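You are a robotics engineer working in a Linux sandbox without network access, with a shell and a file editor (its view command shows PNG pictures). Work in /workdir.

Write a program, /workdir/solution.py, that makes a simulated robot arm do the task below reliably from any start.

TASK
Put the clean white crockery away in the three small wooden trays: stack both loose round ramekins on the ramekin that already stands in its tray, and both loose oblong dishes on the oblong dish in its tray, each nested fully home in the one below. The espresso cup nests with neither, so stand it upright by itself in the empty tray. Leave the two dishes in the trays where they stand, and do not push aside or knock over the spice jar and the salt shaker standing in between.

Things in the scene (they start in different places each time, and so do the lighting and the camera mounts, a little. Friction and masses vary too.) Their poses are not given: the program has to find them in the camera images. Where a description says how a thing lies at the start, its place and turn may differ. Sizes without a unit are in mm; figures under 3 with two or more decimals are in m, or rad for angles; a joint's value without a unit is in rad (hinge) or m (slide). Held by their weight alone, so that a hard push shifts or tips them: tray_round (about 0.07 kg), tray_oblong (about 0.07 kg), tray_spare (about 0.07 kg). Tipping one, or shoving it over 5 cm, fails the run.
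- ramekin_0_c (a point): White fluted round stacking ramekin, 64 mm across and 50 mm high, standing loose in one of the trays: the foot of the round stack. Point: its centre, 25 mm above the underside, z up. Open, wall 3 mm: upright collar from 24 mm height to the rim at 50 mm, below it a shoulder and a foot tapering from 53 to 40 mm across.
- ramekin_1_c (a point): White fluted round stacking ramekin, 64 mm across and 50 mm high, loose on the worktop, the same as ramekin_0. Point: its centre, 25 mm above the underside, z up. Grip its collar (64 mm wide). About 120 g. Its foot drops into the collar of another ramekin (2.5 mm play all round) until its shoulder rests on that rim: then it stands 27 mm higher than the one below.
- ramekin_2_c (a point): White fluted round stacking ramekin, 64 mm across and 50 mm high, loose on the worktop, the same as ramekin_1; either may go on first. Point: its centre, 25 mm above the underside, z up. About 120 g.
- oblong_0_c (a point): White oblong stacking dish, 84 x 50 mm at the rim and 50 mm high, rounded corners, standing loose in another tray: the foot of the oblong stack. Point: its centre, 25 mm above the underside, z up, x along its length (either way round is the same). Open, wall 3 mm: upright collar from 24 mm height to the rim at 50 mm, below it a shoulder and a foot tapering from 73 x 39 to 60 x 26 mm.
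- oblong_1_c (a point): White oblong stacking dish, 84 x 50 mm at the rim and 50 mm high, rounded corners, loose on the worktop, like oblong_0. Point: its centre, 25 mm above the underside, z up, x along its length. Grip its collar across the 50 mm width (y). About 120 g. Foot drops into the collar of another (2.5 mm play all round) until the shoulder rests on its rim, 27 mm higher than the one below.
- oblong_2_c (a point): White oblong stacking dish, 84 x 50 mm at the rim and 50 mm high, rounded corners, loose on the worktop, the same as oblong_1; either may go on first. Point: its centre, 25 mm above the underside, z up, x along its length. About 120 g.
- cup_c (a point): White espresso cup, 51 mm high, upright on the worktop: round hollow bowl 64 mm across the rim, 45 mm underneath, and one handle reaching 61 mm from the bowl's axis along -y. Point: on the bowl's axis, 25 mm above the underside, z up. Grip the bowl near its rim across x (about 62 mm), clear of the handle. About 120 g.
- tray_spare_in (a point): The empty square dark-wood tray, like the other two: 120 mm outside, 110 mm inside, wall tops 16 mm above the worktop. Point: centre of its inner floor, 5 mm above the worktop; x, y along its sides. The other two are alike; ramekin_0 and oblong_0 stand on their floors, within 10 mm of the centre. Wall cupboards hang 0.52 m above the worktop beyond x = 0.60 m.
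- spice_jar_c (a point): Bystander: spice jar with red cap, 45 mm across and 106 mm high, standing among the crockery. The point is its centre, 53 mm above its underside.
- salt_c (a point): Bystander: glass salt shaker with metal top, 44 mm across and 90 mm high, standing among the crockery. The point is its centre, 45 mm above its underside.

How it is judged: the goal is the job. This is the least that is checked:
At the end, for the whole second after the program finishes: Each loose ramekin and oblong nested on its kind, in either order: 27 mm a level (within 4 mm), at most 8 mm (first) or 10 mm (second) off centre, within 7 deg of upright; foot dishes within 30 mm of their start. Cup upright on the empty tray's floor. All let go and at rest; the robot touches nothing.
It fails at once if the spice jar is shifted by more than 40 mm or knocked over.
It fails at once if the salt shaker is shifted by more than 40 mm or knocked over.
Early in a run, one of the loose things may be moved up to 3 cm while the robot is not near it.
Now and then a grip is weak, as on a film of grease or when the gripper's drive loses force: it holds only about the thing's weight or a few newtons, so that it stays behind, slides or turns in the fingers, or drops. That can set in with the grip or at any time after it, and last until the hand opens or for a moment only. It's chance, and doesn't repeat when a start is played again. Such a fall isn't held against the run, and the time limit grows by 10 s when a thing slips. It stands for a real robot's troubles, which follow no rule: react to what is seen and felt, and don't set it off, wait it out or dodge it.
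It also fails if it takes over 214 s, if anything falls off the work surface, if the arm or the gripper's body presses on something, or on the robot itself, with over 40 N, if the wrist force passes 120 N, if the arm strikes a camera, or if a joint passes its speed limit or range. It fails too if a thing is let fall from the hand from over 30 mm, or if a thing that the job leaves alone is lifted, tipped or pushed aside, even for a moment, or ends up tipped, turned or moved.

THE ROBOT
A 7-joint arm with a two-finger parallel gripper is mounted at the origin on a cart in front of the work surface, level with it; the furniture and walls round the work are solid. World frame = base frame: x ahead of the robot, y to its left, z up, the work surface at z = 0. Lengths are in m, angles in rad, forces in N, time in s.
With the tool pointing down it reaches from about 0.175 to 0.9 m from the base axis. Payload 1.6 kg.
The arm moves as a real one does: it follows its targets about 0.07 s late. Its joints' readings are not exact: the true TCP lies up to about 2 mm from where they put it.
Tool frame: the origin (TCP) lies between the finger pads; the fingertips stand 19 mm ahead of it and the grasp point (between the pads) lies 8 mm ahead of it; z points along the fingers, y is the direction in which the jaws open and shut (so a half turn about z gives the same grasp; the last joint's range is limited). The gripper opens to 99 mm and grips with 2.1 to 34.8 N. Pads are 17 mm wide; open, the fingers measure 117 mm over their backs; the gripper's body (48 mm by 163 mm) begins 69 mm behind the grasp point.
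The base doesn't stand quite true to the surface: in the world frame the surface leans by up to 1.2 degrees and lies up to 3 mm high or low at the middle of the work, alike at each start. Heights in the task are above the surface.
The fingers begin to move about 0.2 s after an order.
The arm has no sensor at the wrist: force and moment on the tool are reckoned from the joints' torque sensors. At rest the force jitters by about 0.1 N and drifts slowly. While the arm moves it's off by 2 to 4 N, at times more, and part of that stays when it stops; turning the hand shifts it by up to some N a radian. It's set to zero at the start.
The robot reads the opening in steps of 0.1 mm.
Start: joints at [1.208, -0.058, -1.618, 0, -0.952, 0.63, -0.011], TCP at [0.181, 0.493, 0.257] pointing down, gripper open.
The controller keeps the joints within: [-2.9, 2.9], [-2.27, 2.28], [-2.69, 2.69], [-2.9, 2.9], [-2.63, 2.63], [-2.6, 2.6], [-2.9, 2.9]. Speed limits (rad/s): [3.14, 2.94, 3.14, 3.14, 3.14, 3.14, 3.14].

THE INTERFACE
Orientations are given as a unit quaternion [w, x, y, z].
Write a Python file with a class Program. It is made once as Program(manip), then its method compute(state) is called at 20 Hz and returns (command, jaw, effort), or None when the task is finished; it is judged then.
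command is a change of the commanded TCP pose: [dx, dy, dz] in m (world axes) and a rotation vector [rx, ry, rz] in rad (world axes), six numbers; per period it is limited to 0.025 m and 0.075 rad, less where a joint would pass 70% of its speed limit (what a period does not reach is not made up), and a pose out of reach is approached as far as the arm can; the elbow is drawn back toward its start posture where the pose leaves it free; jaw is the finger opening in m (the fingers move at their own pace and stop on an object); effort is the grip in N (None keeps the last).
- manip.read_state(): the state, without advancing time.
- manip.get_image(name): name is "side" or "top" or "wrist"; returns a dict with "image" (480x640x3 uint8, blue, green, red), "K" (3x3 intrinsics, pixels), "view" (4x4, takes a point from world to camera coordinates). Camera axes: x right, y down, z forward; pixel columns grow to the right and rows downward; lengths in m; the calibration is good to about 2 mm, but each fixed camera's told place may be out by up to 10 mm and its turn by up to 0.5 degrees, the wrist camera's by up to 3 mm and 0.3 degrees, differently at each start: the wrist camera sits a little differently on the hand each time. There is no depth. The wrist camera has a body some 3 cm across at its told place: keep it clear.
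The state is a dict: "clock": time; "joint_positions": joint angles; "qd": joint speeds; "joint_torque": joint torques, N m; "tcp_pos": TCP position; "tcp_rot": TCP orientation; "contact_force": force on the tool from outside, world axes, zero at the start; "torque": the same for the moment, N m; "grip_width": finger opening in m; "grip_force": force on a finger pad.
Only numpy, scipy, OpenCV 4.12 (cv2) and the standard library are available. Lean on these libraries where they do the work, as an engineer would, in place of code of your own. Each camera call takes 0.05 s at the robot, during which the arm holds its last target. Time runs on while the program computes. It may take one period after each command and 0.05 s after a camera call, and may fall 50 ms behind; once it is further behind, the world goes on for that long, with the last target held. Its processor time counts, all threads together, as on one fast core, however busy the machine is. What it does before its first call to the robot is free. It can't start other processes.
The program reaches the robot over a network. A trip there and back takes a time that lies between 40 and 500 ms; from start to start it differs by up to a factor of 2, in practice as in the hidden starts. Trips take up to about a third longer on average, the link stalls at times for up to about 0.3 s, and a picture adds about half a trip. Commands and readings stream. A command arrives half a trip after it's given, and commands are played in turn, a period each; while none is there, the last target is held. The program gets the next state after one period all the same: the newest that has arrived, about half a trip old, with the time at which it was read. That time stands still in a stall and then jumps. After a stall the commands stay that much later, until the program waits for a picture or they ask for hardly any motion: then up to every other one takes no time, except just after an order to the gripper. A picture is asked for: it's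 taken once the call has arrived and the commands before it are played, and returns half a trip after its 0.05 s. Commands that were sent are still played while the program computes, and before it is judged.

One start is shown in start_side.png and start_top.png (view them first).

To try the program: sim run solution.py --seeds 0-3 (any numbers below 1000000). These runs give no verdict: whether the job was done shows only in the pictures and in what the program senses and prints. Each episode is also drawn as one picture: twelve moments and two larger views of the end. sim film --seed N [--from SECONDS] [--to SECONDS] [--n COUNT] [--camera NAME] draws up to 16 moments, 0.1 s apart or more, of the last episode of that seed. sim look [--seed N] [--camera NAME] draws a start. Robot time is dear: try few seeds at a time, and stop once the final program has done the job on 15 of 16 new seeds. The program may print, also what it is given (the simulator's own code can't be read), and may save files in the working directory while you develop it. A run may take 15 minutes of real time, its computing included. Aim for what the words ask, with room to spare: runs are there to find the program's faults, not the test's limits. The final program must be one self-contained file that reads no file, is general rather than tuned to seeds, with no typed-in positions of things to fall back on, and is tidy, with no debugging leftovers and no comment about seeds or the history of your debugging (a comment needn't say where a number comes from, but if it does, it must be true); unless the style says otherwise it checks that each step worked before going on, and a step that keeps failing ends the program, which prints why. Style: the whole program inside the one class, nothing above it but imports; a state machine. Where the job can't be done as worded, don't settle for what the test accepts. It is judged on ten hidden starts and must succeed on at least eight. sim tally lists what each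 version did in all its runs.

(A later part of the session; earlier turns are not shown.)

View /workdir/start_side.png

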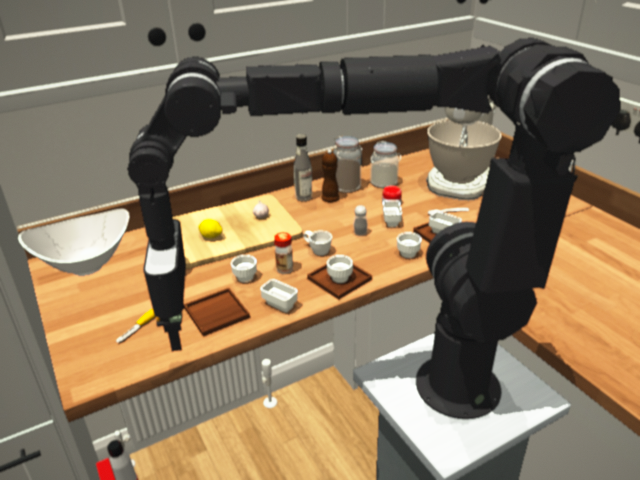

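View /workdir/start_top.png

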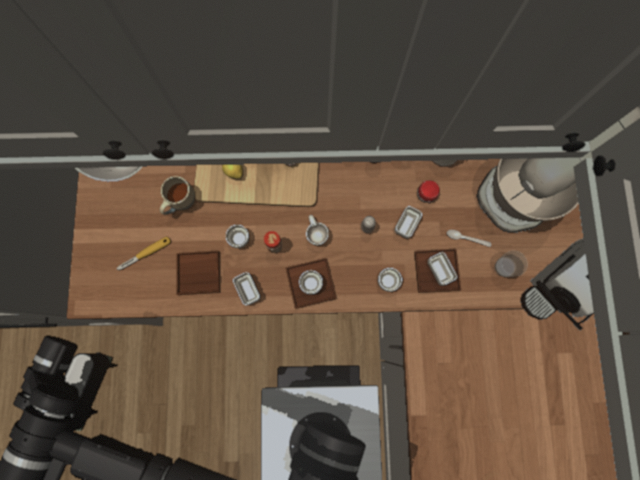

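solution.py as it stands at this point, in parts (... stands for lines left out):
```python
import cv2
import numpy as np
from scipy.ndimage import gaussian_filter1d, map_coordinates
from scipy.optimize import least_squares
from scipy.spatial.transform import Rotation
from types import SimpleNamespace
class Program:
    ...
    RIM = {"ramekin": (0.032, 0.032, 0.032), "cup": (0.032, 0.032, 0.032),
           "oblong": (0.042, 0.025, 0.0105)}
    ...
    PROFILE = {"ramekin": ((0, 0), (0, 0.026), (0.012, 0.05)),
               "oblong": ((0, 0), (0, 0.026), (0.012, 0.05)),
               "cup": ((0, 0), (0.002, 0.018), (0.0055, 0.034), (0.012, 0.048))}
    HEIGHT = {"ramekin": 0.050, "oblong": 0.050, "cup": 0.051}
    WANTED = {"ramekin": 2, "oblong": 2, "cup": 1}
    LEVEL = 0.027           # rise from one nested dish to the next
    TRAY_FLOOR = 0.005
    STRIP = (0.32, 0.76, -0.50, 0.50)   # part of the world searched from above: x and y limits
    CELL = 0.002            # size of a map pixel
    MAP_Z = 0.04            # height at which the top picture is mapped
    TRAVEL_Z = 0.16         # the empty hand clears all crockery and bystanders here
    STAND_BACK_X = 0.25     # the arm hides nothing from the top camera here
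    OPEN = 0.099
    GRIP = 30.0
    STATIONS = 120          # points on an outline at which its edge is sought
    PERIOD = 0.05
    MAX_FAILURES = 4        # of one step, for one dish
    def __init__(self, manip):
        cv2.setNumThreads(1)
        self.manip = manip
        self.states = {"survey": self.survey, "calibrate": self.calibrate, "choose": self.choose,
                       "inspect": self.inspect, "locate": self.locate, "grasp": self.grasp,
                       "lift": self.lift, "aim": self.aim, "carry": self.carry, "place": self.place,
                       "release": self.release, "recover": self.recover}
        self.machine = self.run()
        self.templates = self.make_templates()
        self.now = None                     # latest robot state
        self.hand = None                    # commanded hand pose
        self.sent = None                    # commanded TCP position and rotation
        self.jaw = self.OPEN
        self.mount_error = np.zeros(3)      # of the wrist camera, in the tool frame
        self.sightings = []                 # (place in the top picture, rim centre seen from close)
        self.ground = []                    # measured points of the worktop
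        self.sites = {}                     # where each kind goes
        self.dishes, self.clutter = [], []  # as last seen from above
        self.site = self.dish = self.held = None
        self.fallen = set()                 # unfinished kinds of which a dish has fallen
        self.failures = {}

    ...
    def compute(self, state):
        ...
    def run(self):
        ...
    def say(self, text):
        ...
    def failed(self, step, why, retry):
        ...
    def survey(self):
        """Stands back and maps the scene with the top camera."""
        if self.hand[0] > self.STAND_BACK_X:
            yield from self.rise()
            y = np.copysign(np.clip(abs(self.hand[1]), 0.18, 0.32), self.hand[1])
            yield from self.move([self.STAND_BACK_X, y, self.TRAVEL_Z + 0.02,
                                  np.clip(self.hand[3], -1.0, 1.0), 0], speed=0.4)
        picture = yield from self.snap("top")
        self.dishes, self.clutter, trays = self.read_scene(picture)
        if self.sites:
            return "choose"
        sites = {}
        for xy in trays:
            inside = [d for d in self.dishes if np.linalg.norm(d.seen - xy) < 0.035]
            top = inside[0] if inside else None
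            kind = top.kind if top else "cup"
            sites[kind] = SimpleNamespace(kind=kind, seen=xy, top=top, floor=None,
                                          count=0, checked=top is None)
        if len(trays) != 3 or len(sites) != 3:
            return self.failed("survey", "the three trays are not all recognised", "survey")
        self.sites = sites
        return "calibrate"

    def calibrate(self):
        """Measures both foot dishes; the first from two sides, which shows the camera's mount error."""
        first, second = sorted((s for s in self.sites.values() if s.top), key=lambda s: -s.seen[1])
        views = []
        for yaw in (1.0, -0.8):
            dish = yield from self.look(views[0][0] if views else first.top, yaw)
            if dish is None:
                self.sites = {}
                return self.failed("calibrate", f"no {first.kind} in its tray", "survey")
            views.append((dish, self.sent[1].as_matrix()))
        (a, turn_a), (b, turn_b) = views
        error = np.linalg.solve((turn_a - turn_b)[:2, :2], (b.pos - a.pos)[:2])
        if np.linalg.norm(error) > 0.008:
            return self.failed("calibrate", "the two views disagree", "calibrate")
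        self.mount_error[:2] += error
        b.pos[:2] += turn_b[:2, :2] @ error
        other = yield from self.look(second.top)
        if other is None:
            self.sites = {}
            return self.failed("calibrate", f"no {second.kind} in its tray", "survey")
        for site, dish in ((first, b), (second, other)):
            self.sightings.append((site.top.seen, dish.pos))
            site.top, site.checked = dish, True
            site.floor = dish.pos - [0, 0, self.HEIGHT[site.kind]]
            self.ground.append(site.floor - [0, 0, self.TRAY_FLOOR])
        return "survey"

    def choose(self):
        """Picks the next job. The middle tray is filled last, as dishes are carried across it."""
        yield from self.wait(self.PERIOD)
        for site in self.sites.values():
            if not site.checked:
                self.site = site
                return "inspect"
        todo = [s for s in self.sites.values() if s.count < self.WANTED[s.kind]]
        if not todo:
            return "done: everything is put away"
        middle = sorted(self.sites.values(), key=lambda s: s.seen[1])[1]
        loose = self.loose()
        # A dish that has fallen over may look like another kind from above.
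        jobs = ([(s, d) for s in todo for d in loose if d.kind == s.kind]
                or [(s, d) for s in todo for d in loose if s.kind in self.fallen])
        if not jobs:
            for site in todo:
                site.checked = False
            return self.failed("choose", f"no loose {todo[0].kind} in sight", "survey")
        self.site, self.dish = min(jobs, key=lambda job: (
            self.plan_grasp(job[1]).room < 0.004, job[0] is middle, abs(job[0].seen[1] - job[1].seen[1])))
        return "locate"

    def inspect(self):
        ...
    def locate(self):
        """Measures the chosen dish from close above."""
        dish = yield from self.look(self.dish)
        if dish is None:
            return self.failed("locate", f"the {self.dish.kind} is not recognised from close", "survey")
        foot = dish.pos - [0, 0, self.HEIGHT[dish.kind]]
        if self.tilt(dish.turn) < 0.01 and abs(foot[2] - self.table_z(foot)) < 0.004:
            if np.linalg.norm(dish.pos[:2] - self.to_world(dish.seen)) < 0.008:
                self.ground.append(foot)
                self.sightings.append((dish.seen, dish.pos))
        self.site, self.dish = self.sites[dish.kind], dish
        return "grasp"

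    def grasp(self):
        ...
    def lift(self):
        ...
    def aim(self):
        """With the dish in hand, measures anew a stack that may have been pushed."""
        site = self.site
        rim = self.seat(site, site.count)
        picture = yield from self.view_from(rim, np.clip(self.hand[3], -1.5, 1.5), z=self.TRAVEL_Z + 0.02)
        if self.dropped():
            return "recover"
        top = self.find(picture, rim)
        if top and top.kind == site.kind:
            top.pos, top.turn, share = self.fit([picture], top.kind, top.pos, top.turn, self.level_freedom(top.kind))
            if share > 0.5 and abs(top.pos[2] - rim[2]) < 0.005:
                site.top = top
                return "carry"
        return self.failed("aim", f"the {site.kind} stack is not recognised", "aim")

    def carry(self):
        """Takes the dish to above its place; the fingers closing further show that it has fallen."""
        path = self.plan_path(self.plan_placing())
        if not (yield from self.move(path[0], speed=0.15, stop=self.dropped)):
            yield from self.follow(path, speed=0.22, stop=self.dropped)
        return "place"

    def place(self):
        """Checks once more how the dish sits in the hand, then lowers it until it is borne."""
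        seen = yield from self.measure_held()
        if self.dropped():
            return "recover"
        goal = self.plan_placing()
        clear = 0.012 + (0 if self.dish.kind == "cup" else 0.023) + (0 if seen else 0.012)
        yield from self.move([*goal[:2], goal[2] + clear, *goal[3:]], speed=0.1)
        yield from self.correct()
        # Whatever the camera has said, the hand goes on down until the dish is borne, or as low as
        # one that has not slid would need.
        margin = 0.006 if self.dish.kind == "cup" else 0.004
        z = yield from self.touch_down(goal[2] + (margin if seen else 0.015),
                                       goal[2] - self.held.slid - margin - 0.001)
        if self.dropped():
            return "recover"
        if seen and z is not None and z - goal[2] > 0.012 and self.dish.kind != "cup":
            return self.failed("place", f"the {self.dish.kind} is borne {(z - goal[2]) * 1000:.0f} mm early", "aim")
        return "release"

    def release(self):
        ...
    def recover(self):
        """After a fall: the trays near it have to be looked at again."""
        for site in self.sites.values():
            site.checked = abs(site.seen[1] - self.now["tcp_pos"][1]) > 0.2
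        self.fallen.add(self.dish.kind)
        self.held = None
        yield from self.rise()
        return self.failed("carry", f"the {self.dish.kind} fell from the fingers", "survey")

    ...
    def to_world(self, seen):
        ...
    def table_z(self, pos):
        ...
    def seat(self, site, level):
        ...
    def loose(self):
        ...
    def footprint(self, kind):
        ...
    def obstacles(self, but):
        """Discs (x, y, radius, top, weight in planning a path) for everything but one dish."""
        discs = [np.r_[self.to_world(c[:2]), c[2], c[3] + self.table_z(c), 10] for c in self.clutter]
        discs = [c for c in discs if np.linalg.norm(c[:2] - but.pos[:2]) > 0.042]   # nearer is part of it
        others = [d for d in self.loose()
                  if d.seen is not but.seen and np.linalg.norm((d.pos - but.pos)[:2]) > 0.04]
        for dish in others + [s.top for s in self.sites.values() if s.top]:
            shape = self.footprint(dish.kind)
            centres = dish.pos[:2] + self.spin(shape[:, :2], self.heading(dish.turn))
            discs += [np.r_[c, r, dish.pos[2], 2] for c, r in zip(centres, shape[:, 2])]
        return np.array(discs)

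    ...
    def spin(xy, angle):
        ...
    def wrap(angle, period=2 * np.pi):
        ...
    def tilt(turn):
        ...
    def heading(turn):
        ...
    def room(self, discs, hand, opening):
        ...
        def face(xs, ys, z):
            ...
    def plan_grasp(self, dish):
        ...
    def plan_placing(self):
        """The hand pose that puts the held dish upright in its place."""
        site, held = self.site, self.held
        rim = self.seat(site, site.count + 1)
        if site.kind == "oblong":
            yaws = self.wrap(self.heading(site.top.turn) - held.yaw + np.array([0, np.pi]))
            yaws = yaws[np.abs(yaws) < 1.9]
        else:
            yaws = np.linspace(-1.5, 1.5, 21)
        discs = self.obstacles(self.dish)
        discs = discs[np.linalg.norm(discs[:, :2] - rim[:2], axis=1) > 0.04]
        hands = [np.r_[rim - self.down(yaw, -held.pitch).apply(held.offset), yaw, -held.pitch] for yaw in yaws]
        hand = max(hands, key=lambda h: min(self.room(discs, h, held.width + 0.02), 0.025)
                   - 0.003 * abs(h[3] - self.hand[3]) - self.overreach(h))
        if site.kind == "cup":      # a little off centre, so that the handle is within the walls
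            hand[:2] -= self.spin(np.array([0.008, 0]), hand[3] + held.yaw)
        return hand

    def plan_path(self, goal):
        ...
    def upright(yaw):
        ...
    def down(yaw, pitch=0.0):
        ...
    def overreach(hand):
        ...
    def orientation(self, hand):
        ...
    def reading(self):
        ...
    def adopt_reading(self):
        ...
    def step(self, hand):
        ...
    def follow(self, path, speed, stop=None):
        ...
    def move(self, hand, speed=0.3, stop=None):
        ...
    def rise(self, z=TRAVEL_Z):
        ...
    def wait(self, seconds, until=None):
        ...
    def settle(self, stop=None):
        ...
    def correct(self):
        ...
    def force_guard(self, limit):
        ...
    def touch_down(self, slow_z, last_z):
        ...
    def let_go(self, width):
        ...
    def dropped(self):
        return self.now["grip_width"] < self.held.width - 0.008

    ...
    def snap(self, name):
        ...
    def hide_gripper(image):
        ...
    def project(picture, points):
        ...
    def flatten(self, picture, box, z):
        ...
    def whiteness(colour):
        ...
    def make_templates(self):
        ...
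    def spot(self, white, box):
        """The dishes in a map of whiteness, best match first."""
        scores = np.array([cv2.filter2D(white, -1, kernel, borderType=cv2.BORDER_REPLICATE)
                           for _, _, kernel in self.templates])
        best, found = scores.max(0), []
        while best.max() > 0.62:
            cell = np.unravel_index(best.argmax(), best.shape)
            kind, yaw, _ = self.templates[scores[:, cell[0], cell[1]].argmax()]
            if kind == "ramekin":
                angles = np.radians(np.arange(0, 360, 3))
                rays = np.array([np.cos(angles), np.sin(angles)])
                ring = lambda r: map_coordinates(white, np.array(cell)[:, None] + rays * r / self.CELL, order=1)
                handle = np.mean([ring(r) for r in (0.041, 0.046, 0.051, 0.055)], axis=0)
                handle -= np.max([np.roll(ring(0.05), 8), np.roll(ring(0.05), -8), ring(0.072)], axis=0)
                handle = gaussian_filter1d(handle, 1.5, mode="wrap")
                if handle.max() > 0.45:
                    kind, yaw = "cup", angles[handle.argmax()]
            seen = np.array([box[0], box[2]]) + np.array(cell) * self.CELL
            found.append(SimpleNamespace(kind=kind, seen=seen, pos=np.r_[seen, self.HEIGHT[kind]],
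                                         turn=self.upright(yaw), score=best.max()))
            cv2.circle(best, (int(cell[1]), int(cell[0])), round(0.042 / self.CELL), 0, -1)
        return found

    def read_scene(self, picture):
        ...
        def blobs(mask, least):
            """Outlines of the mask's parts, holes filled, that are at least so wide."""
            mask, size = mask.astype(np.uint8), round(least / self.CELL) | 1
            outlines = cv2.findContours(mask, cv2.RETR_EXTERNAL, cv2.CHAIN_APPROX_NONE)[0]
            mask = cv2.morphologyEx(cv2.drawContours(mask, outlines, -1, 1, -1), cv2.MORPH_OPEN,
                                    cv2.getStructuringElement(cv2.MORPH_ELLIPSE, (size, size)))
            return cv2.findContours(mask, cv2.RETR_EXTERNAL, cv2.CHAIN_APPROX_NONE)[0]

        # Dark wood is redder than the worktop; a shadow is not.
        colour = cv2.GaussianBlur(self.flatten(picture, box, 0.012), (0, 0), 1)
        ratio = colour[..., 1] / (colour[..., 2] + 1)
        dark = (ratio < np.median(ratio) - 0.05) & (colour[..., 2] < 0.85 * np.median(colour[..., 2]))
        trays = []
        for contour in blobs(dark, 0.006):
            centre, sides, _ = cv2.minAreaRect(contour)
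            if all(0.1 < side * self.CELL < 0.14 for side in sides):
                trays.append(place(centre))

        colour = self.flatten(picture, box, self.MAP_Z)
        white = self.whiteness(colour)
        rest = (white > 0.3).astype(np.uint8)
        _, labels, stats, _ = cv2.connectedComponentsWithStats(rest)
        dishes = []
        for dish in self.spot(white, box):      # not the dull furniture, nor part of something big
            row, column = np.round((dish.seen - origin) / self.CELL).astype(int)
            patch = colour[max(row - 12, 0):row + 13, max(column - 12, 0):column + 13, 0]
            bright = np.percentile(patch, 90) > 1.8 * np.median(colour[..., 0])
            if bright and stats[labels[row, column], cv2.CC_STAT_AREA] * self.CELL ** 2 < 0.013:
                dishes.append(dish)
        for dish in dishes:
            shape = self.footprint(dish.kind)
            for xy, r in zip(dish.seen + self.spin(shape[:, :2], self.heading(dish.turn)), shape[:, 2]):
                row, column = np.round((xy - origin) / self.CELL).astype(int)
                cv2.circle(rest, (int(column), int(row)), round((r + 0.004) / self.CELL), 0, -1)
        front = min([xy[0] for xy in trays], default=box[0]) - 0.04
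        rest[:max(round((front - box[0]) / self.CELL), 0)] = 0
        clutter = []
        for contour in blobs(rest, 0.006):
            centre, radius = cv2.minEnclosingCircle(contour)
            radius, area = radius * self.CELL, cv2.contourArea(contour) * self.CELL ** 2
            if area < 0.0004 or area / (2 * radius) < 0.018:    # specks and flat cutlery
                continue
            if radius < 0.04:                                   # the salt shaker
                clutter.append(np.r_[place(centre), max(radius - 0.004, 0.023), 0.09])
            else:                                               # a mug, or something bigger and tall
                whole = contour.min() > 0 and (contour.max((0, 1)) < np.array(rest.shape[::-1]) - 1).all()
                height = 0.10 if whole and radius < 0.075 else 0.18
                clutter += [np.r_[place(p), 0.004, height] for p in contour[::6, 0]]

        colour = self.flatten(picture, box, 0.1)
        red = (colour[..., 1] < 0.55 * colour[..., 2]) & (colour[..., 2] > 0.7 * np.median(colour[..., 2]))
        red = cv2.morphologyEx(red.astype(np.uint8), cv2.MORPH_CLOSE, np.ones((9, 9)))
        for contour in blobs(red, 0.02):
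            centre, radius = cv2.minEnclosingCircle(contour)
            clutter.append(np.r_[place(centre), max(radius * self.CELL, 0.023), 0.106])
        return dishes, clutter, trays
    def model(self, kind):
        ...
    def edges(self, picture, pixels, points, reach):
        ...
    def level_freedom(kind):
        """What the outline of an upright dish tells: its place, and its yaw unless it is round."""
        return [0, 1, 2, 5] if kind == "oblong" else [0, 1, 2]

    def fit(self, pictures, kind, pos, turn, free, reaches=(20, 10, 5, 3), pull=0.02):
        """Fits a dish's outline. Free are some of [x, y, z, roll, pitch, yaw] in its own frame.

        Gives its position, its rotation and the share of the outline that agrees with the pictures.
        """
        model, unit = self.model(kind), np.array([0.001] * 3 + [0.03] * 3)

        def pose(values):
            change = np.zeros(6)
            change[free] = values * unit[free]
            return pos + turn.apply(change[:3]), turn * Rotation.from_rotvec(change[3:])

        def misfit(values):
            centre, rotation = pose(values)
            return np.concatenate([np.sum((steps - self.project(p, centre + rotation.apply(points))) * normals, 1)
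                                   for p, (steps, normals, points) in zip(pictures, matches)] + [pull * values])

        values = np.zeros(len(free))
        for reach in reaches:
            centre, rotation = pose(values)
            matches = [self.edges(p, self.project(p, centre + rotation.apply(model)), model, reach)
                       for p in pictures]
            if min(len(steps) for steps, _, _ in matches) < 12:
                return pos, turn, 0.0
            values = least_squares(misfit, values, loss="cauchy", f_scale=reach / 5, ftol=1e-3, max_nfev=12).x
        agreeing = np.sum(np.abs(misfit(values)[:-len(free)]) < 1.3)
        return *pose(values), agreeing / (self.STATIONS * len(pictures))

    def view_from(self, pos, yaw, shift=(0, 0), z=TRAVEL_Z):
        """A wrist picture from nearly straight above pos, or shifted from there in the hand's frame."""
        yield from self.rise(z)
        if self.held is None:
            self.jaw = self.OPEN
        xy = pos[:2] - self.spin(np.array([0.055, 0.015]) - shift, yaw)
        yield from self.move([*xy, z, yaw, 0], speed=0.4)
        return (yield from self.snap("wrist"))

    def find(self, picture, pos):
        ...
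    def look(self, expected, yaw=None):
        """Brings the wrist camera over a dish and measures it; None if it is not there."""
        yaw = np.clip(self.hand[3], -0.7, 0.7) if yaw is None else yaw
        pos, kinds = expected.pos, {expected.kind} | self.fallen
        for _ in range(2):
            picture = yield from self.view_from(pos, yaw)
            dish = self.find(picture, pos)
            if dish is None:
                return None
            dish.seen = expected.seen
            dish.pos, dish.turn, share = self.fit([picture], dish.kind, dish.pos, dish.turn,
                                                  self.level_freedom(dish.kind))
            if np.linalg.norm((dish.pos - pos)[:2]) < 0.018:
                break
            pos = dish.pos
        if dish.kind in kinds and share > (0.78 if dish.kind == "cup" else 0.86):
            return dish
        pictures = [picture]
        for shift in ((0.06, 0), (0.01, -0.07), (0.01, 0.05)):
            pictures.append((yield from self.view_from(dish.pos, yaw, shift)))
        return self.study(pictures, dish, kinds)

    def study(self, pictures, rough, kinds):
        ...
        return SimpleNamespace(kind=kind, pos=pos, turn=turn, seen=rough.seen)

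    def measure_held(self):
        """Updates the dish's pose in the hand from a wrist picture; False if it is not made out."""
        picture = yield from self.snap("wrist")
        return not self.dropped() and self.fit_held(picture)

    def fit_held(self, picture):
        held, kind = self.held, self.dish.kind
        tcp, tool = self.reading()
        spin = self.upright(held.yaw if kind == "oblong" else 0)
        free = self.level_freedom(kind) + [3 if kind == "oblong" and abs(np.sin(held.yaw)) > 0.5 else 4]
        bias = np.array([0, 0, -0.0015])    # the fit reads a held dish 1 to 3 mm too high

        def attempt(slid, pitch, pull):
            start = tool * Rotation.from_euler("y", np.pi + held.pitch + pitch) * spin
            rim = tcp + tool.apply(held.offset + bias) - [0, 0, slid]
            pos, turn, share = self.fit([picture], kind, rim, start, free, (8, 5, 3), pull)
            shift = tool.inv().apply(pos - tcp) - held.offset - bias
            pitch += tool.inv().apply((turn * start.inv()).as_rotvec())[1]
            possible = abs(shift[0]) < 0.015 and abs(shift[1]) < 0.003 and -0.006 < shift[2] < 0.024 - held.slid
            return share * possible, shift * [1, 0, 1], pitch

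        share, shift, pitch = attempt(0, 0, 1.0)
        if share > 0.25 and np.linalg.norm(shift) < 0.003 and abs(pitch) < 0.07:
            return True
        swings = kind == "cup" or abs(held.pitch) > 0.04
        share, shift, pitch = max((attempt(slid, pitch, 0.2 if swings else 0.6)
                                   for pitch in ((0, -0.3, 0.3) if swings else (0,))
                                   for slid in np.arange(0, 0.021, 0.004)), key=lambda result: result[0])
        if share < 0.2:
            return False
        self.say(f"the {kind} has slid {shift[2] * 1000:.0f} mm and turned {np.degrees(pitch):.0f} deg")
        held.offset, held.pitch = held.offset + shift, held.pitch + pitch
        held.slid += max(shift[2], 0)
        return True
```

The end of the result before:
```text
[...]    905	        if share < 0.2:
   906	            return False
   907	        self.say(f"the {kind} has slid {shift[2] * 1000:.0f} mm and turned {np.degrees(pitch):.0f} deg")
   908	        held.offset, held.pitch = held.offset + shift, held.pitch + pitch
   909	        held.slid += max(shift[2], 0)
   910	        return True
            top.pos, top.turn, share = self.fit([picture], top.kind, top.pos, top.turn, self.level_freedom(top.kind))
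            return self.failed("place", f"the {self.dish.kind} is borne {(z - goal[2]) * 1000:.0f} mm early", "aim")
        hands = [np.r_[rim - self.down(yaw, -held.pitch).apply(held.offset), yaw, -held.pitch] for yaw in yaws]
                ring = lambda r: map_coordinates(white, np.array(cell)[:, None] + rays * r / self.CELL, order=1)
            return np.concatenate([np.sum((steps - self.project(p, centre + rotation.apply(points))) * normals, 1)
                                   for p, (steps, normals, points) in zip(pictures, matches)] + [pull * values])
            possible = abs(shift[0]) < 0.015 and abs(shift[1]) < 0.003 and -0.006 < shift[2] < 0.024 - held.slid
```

```bash
cd /workdir; python3 - <<'E'
exec(open('/workdir/ed.py').read())
between("        if self.sites:\n            return \"choose\"","    def choose(self)",'''        if self.sites:
            return "choose"
        self.trays = []
        for xy in trays:
            top = next((d for d in self.dishes if np.linalg.norm(d.seen - xy) < 0.035), None)
            self.trays.append(SimpleNamespace(kind="cup", seen=xy, top=top, floor=None, count=0, checked=True))
        if len(trays) != 3 or sum(tray.top is None for tray in self.trays) != 1:
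            return self.failed("survey", "the three trays are not all recognised", "survey")
        return "calibrate"

    def calibrate(self):
        """Measures both foot dishes; the first from two sides, which shows the camera's mount error."""
        first, second = sorted((tray for tray in self.trays if tray.top), key=lambda tray: -tray.seen[1])
        views, dish = [], first.top
        for yaw in (1.0, -0.8):
            dish = yield from self.look(dish, yaw)
            if dish is None:
                return self.failed("calibrate", "a foot dish is not recognised", "survey")
            views.append((dish.pos, self.sent[1].as_matrix()))
        (pos_a, turn_a), (pos_b, turn_b) = views
        error = np.linalg.solve((turn_a - turn_b)[:2, :2], (pos_b - pos_a)[:2])
        if np.linalg.norm(error) > 0.008:
            return self.failed("calibrate", "the two views disagree", "survey")
        self.mount_error[:2] += error
        dish.pos[:2] += turn_b[:2, :2] @ error
        other = yield from self.look(second.top)
        if other is None or {dish.kind, other.kind} != {"ramekin", "oblong"}:
            return self.failed("calibrate", "a foot dish is not recognised", "survey")
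        for tray, foot in ((first, dish), (second, other)):
            tray.kind, tray.top, tray.floor = foot.kind, foot, foot.pos - [0, 0, self.HEIGHT[foot.kind]]
            self.sightings.append((foot.seen, foot.pos))
            self.ground.append(tray.floor - [0, 0, self.TRAY_FLOOR])
        self.sites = {tray.kind: tray for tray in self.trays}
        return "survey"

''')
rep("        self.sites = {}                     # where each kind goes\n","        self.trays = []\n        self.sites = {}                     # the tray of each kind, once that is known\n")
rep('''        # A dish that has fallen over may look like another kind from above.
        jobs = ([(s, d) for s in todo for d in loose if d.kind == s.kind]
                or [(s, d) for s in todo for d in loose if s.kind in self.fallen])
''','''        jobs = [(s, d) for s in todo for d in loose]
        # From above a dish may pass for another kind, above all one that has fallen over.
        jobs = [(s, d) for s, d in jobs if d.kind == s.kind] or jobs
''')
rep('''            return self.failed("locate", f"the {self.dish.kind} is not recognised from close", "survey")
''','''            return self.failed("locate", f"the {self.dish.kind} is not recognised from close", "survey")
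        if self.sites[dish.kind].count >= self.WANTED[dish.kind]:
            self.sites[dish.kind].checked = False
            return self.failed("locate", f"there is one {dish.kind} too many", "survey")
''')
rep('''            if np.linalg.norm((dish.pos - pos)[:2]) < 0.018:
                break
            pos = dish.pos
        if dish.kind in kinds and share > (0.78 if dish.kind == "cup" else 0.86):
            return dish
''','''            if dish.kind in kinds and np.linalg.norm((dish.pos - pos)[:2]) < 0.018:
                break
            pos = dish.pos
        # A handle breaks a cup's outline; a kind that was not expected has to fit all round.
        if share > (0.78 if dish.kind == "cup" else 0.86 if dish.kind in kinds else 0.95):
            return dish
''')
rep("np.array([0.055, 0.015])","np.array([0.053, 0.015])")
rep('''        if not (yield from self.move(path[0], speed=0.15, stop=self.dropped)):
            yield from self.follow(path, speed=0.22, stop=self.dropped)
        return "place"
''','''        fell = ((yield from self.move(path[0], speed=0.15, stop=self.dropped))
                or (yield from self.follow(path, speed=0.22, stop=self.dropped)))
        return "recover" if fell else "place"
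''')
rep('''        """After a fall: the trays near it have to be looked at again."""
''','''        """After a fall: makes sure that the hand is empty, and has the trays nearby looked at again."""
        if not (yield from self.wait(1.0, lambda: self.now["grip_width"] < 0.002)) and not self.dropped():
            return self.failed("carry", f"the {self.dish.kind} has shifted in the fingers", "carry")
''')
rep('''        return self.now["grip_width"] < self.held.width - 0.008
''','''        """The fingers are closing on nothing, or have closed."""
        width = self.now["grip_width"]
        return width < 0.002 or (width < self.held.width - 0.008 and self.now["grip_force"] < 1)
''')
rep('''> 0.042]   # nearer is part of it''','''> 0.036]   # nearer is part of it''')
rep('''            clutter.append(np.r_[place(centre), max(radius * self.CELL, 0.023), 0.106])
''','''            if radius * self.CELL < 0.045:                      # the spice jar, or a like red lid
                clutter.append(np.r_[place(centre), max(radius * self.CELL, 0.023), 0.106])
''')
rep('''            top.pos, top.turn, share = self.fit([picture], top.kind, top.pos, top.turn, self.level_freedom(top.kind))
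''','''            top.pos, top.turn, share = self.fit([picture], top.kind, top.pos, top.turn,
                                                self.level_freedom(top.kind))
''')
rep('''            return self.failed("place", f"the {self.dish.kind} is borne {(z - goal[2]) * 1000:.0f} mm early", "aim")''',
'''            return self.failed("place", f"the {self.dish.kind} is borne before it is home", "aim")''')
rep('''.apply(held.offset), yaw, -held.pitch] for yaw in yaws]''','''.apply(held.offset), yaw, -held.pitch]
                 for yaw in yaws]''')
rep('''                ring = lambda r: map_coordinates(white, np.array(cell)[:, None] + rays * r / self.CELL, order=1)''',
'''                ring = lambda r: map_coordinates(white, np.c_[list(cell)] + rays * r / self.CELL, order=1)''')
rep('''            return np.concatenate([np.sum((steps - self.project(p, centre + rotation.apply(points))) * normals, 1)
                                   for p, (steps, normals, points) in zip(pictures, matches)] + [pull * values])
''','''            gaps = [np.sum((steps - self.project(p, centre + rotation.apply(points))) * normals, 1)
                    for p, (steps, normals, points) in zip(pictures, matches)]
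            return np.concatenate(gaps + [pull * values])
''')
rep('''            possible = abs(shift[0]) < 0.015 and abs(shift[1]) < 0.003 and -0.006 < shift[2] < 0.024 - held.slid
''','''            possible = (abs(shift[0]) < 0.015 and abs(shift[1]) < 0.003
                        and -0.006 < shift[2] < 0.024 - held.slid)
''')
rep('''    def fit_held(self, picture):
''','''    def fit_held(self, picture):
        """Tries the dish as it last sat, then as it might sit after sliding or swinging."""
''')
rep('''        Gives its position, its rotation and''','''        Edges are sought within ever smaller reaches (pixels); pull holds the pose to its start.
        Gives its position, its rotation and''')
save()
E
sed -n 232,345p solution.py; sim run solution.py --seeds 100-103
```

```text
        yield from self.wait(2.0, lambda: self.now["grip_force"] > 0.7 * self.GRIP)
        yield from self.wait(0.15)
        width, force = self.now["grip_width"], self.now["grip_force"]
        if abs(width - plan.width) > 0.006 or force < 0.5 * self.GRIP:
            yield from self.let_go(max(width, plan.width))
            return self.failed("grasp", f"poor grip ({width * 1000:.0f} mm, {force:.0f} N)", "locate")
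        offset = self.sent[1].inv().apply(dish.pos - [*plan.hand[:2], self.now["tcp_pos"][2]])
        self.held = SimpleNamespace(width=width, offset=offset, yaw=plan.yaw, pitch=plan.pitch, slid=0.0)
        return "lift"

    def lift(self):
        """Raises the dish a little and sees whether it has come along as it was gripped."""
        start = self.hand.copy()
        nested = self.dish.pos[2] - self.table_z(self.dish.pos) > 0.065
        yield from self.move(start + [0, 0, 0.035 if nested else 0.02, 0, 0], speed=0.08)
        seen = yield from self.measure_held()
        # One that was picked up askew settles in the fingers even in a firm grip.
        slipped = (not seen or self.held.slid > 0.005) and self.tilt(self.dish.turn) < 0.08
        if self.dropped() or slipped or self.now["grip_force"] < 0.5 * self.GRIP:
            if not self.dropped():
                yield from self.touch_down(start[2] + 0.003 + (self.held.slid if seen else 0.012), start[2])
            yield from self.let_go(self.held.width)
            self.held = None
            return self.failed("lift", f"the {self.dish.kind} slips in the fingers", "locate")
        return "carry" if self.site.checked or self.site.kind == "cup" else "aim"

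    def aim(self):
        """With the dish in hand, measures anew a stack that may have been pushed."""
        site = self.site
        rim = self.seat(site, site.count)
        picture = yield from self.view_from(rim, np.clip(self.hand[3], -1.5, 1.5), z=self.TRAVEL_Z + 0.02)
        if self.dropped():
            return "recover"
        top = self.find(picture, rim)
        if top and top.kind == site.kind:
            top.pos, top.turn, share = self.fit([picture], top.kind, top.pos, top.turn,
                                                self.level_freedom(top.kind))
            if share > 0.5 and abs(top.pos[2] - rim[2]) < 0.005:
                site.top = top
                return "carry"
        return self.failed("aim", f"the {site.kind} stack is not recognised", "aim")

    def carry(self):
        """Takes the dish to above its place; the fingers closing further show that it has fallen."""
        path = self.plan_path(self.plan_placing())
        fell = ((yield from self.move(path[0], speed=0.15, stop=self.dropped))
                or (yield from self.follow(path, speed=0.22, stop=self.dropped)))
        return "recover" if fell else "place"

    def place(self):
        """Checks once more how the dish sits in the hand, then lowers it until it is borne."""
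        seen = yield from self.measure_held()
        if self.dropped():
            return "recover"
        goal = self.plan_placing()
        clear = 0.012 + (0 if self.dish.kind == "cup" else 0.023) + (0 if seen else 0.012)
        yield from self.move([*goal[:2], goal[2] + clear, *goal[3:]], speed=0.1)
        yield from self.correct()
        # Whatever the camera has said, the hand goes on down until the dish is borne, or as low as
        # one that has not slid would need.
        margin = 0.006 if self.dish.kind == "cup" else 0.004
        z = yield from self.touch_down(goal[2] + (margin if seen else 0.015),
                                       goal[2] - self.held.slid - margin - 0.001)
        if self.dropped():
            return "recover"
        if seen and z is not None and z - goal[2] > 0.012 and self.dish.kind != "cup":
            return self.failed("place", f"the {self.dish.kind} is borne before it is home", "aim")
        return "release"

    def release(self):
        """Opens the fingers, and leaves only when they are off the dish."""
        if not (yield from self.let_go(self.held.width)):
            return self.failed("release", "the fingers do not open", "release")
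        return "inspect"

    def recover(self):
        """After a fall: makes sure that the hand is empty, and has the trays nearby looked at again."""
        if not (yield from self.wait(1.0, lambda: self.now["grip_width"] < 0.002)) and not self.dropped():
            return self.failed("carry", f"the {self.dish.kind} has shifted in the fingers", "carry")
        for site in self.sites.values():
            site.checked = abs(site.seen[1] - self.now["tcp_pos"][1]) > 0.2
        self.fallen.add(self.dish.kind)
        self.held = None
        yield from self.rise()
        return self.failed("carry", f"the {self.dish.kind} fell from the fingers", "survey")

    # ------------------------------------------------------------------ what is known

    def to_world(self, seen):
        """Corrects a place read from the top picture by what the wrist camera has measured."""
        if not self.sightings:
            return np.array(seen)
        top = np.array([complex(*a) for a, _ in self.sightings])
        error = np.array([complex(*b[:2]) for _, b in self.sightings]) - top
        arm = top - top.mean()
        twist = np.vdot(arm, error) / (np.vdot(arm, arm) + 0.03)
        shift = error.mean() + twist * (complex(*seen) - top.mean())
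        return np.array(seen) + [shift.real, shift.imag]

    def table_z(self, pos):
        """Height of the worktop: a plane through its measured points, level where they say little."""
        points = np.array(self.ground)
        middle = points.mean(0)
        spread = points - middle
        slope = np.linalg.solve(spread[:, :2].T @ spread[:, :2] + 0.01 * np.eye(2),
                                spread[:, :2].T @ spread[:, 2])
        return middle[2] + slope @ (pos[:2] - middle[:2])

    def seat(self, site, level):
        """Rim centre of a dish that is home at this level of a site."""
        if site.kind == "cup":
            xy = self.to_world(site.seen)
            return np.r_[xy, self.table_z(xy) + self.TRAY_FLOOR + self.HEIGHT["cup"]]
        return np.r_[site.top.pos[:2], site.floor[2] + self.HEIGHT[site.kind] + level * self.LEVEL]
seed 100: ran (99.38 s, 0.13 s of it while the program computed)
  peaks (forces smoothed over 0.04 s; joint_speed as a share of its limit): {'wrist_N': 16.75, 'joint_speed': 0.41}
  printed:
      25.7 s  oblong at level 1 of the oblong tray, 0.3 mm aside, -0.3 mm up, tilted 0 deg
      42.5 s  ramekin at level 1 of the ramekin tray, 0.2 mm aside, +0.1 mm up, tilted 0 deg
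      60.4 s  ramekin at level 2 of the ramekin tray, 0.5 mm aside, +0.6 mm up, tilted 0 deg
      78.2 s  oblong at level 2 of the oblong tray, 0.1 mm aside, +0.5 mm up, tilted 0 deg
      96.3 s  cup at level 1 of the cup tray, 8.8 mm aside, +0.4 mm up, tilted 0 deg
      97.9 s  done: everything is put away
seed 101: ran (97.35 s, 0.27 s of it while the program computed)
  peaks (forces smoothed over 0.04 s; joint_speed as a share of its limit): {'wrist_N': 16.72, 'joint_speed': 0.4}
  printed:
      23.9 s  ramekin at level 1 of the ramekin tray, 0.1 mm aside, +0.3 mm up, tilted 0 deg
      42.0 s  cup at level 1 of the cup tray, 9.2 mm aside, +1.3 mm up, tilted 0 deg
      59.9 s  ramekin at level 2 of the ramekin tray, 0.3 mm aside, +0.5 mm up, tilted 0 deg
      76.7 s  oblong at level 1 of the oblong tray, 0.6 mm aside, +0.2 mm up, tilted 0 deg
      94.2 s  oblong at level 2 of the oblong tray, 1.0 mm aside, +0.8 mm up, tilted 0 deg
      95.8 s  done: everything is put away
seed 102: ran (119.8 s, 0.25 s of it while the program computed)
  peaks (forces smoothed over 0.04 s; joint_speed as a share of its limit): {'wrist_N': 23.83, 'joint_speed': 0.45}
  printed:
      25.8 s  oblong at level 1 of the oblong tray, 0.5 mm aside, +0.2 mm up, tilted 0 deg
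      43.5 s  cup at level 1 of the cup tray, 8.0 mm aside, +0.6 mm up, tilted 0 deg
      63.8 s  ramekin at level 1 of the ramekin tray, 0.4 mm aside, -0.2 mm up, tilted 0 deg
      77.0 s  the ramekin has slid -0 mm and turned 1 deg
      83.1 s  ramekin at level 2 of the ramekin tray, 0.6 mm aside, +0.2 mm up, tilted 0 deg
      86.8 s  grasp: no room for the hand round the oblong
      90.7 s  grasp: no room for the hand round the oblong
      94.7 s  grasp: no room for the hand round the oblong
     109.8 s  the oblong has slid 3 mm and turned 0 deg
     116.5 s  oblong at level 2 of the oblong tray, 0.5 mm aside, +0.6 mm up, tilted 0 deg
     118.2 s  done: everything is put away
seed 103: ran (120.84 s, 1.39 s of it while the program computed)
  peaks (forces smoothed over 0.04 s; joint_speed as a share of its limit): {'wrist_N': 20.53, 'joint_speed': 0.39}
  printed:
      29.7 s  ramekin at level 1 of the ramekin tray, 0.0 mm aside, +0.7 mm up, tilted 0 deg
      41.0 s  the oblong has slid 12 mm and turned 0 deg
      43.2 s  lift: the oblong slips in the fingers
      60.8 s  oblong at level 1 of the oblong tray, 1.0 mm aside, +0.2 mm up, tilted 0 deg
      79.2 s  oblong at level 2 of the oblong tray, 1.6 mm aside, +0.6 mm up, tilted 0 deg
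     100.5 s  ramekin at level 2 of the ramekin tray, 0.3 mm aside, +0.8 mm up, tilted 0 deg
     117.7 s  cup at level 1 of the cup tray, 7.9 mm aside, +0.5 mm up, tilted 0 deg
     119.3 s  done: everything is put away
seed 100 drawn, picture: /workdir/pics/film_28_100.png
seed 101 drawn, picture: /workdir/pics/film_28_101.png
seed 102 drawn, picture: /workdir/pics/film_28_102.png
seed 103 drawn, picture: /workdir/pics/film_28_103.png
4 run
```

View /workdir/pics/film_28_102.png

```bash
cd /workdir; sim film --seed 102 --from 98 --to 112 --n 12 --camera wrist
```

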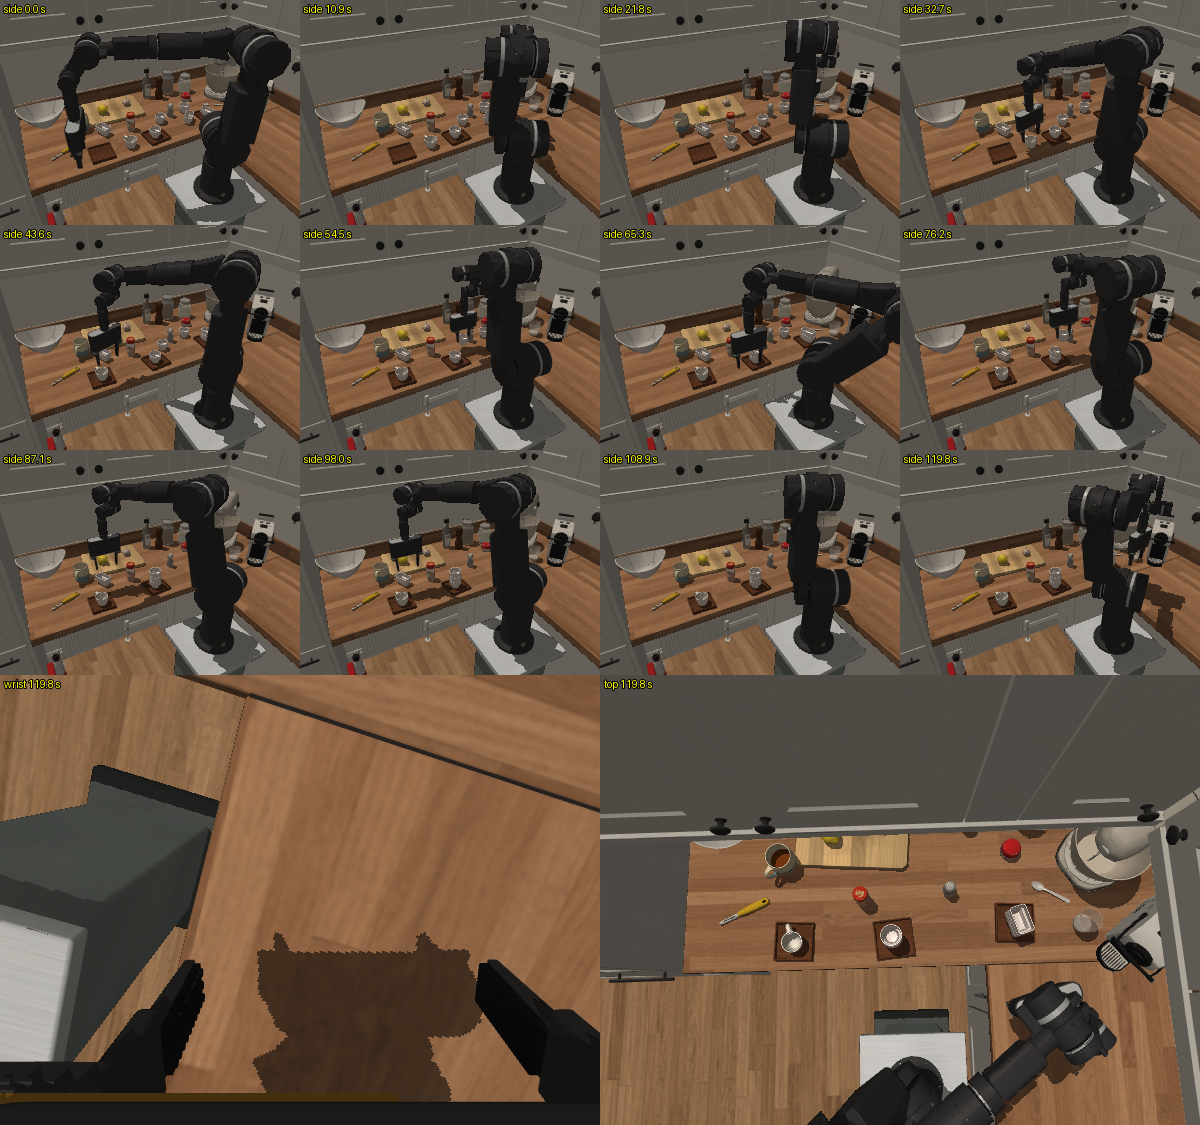

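```text
picture: /workdir/pics/part_4_102.png
```

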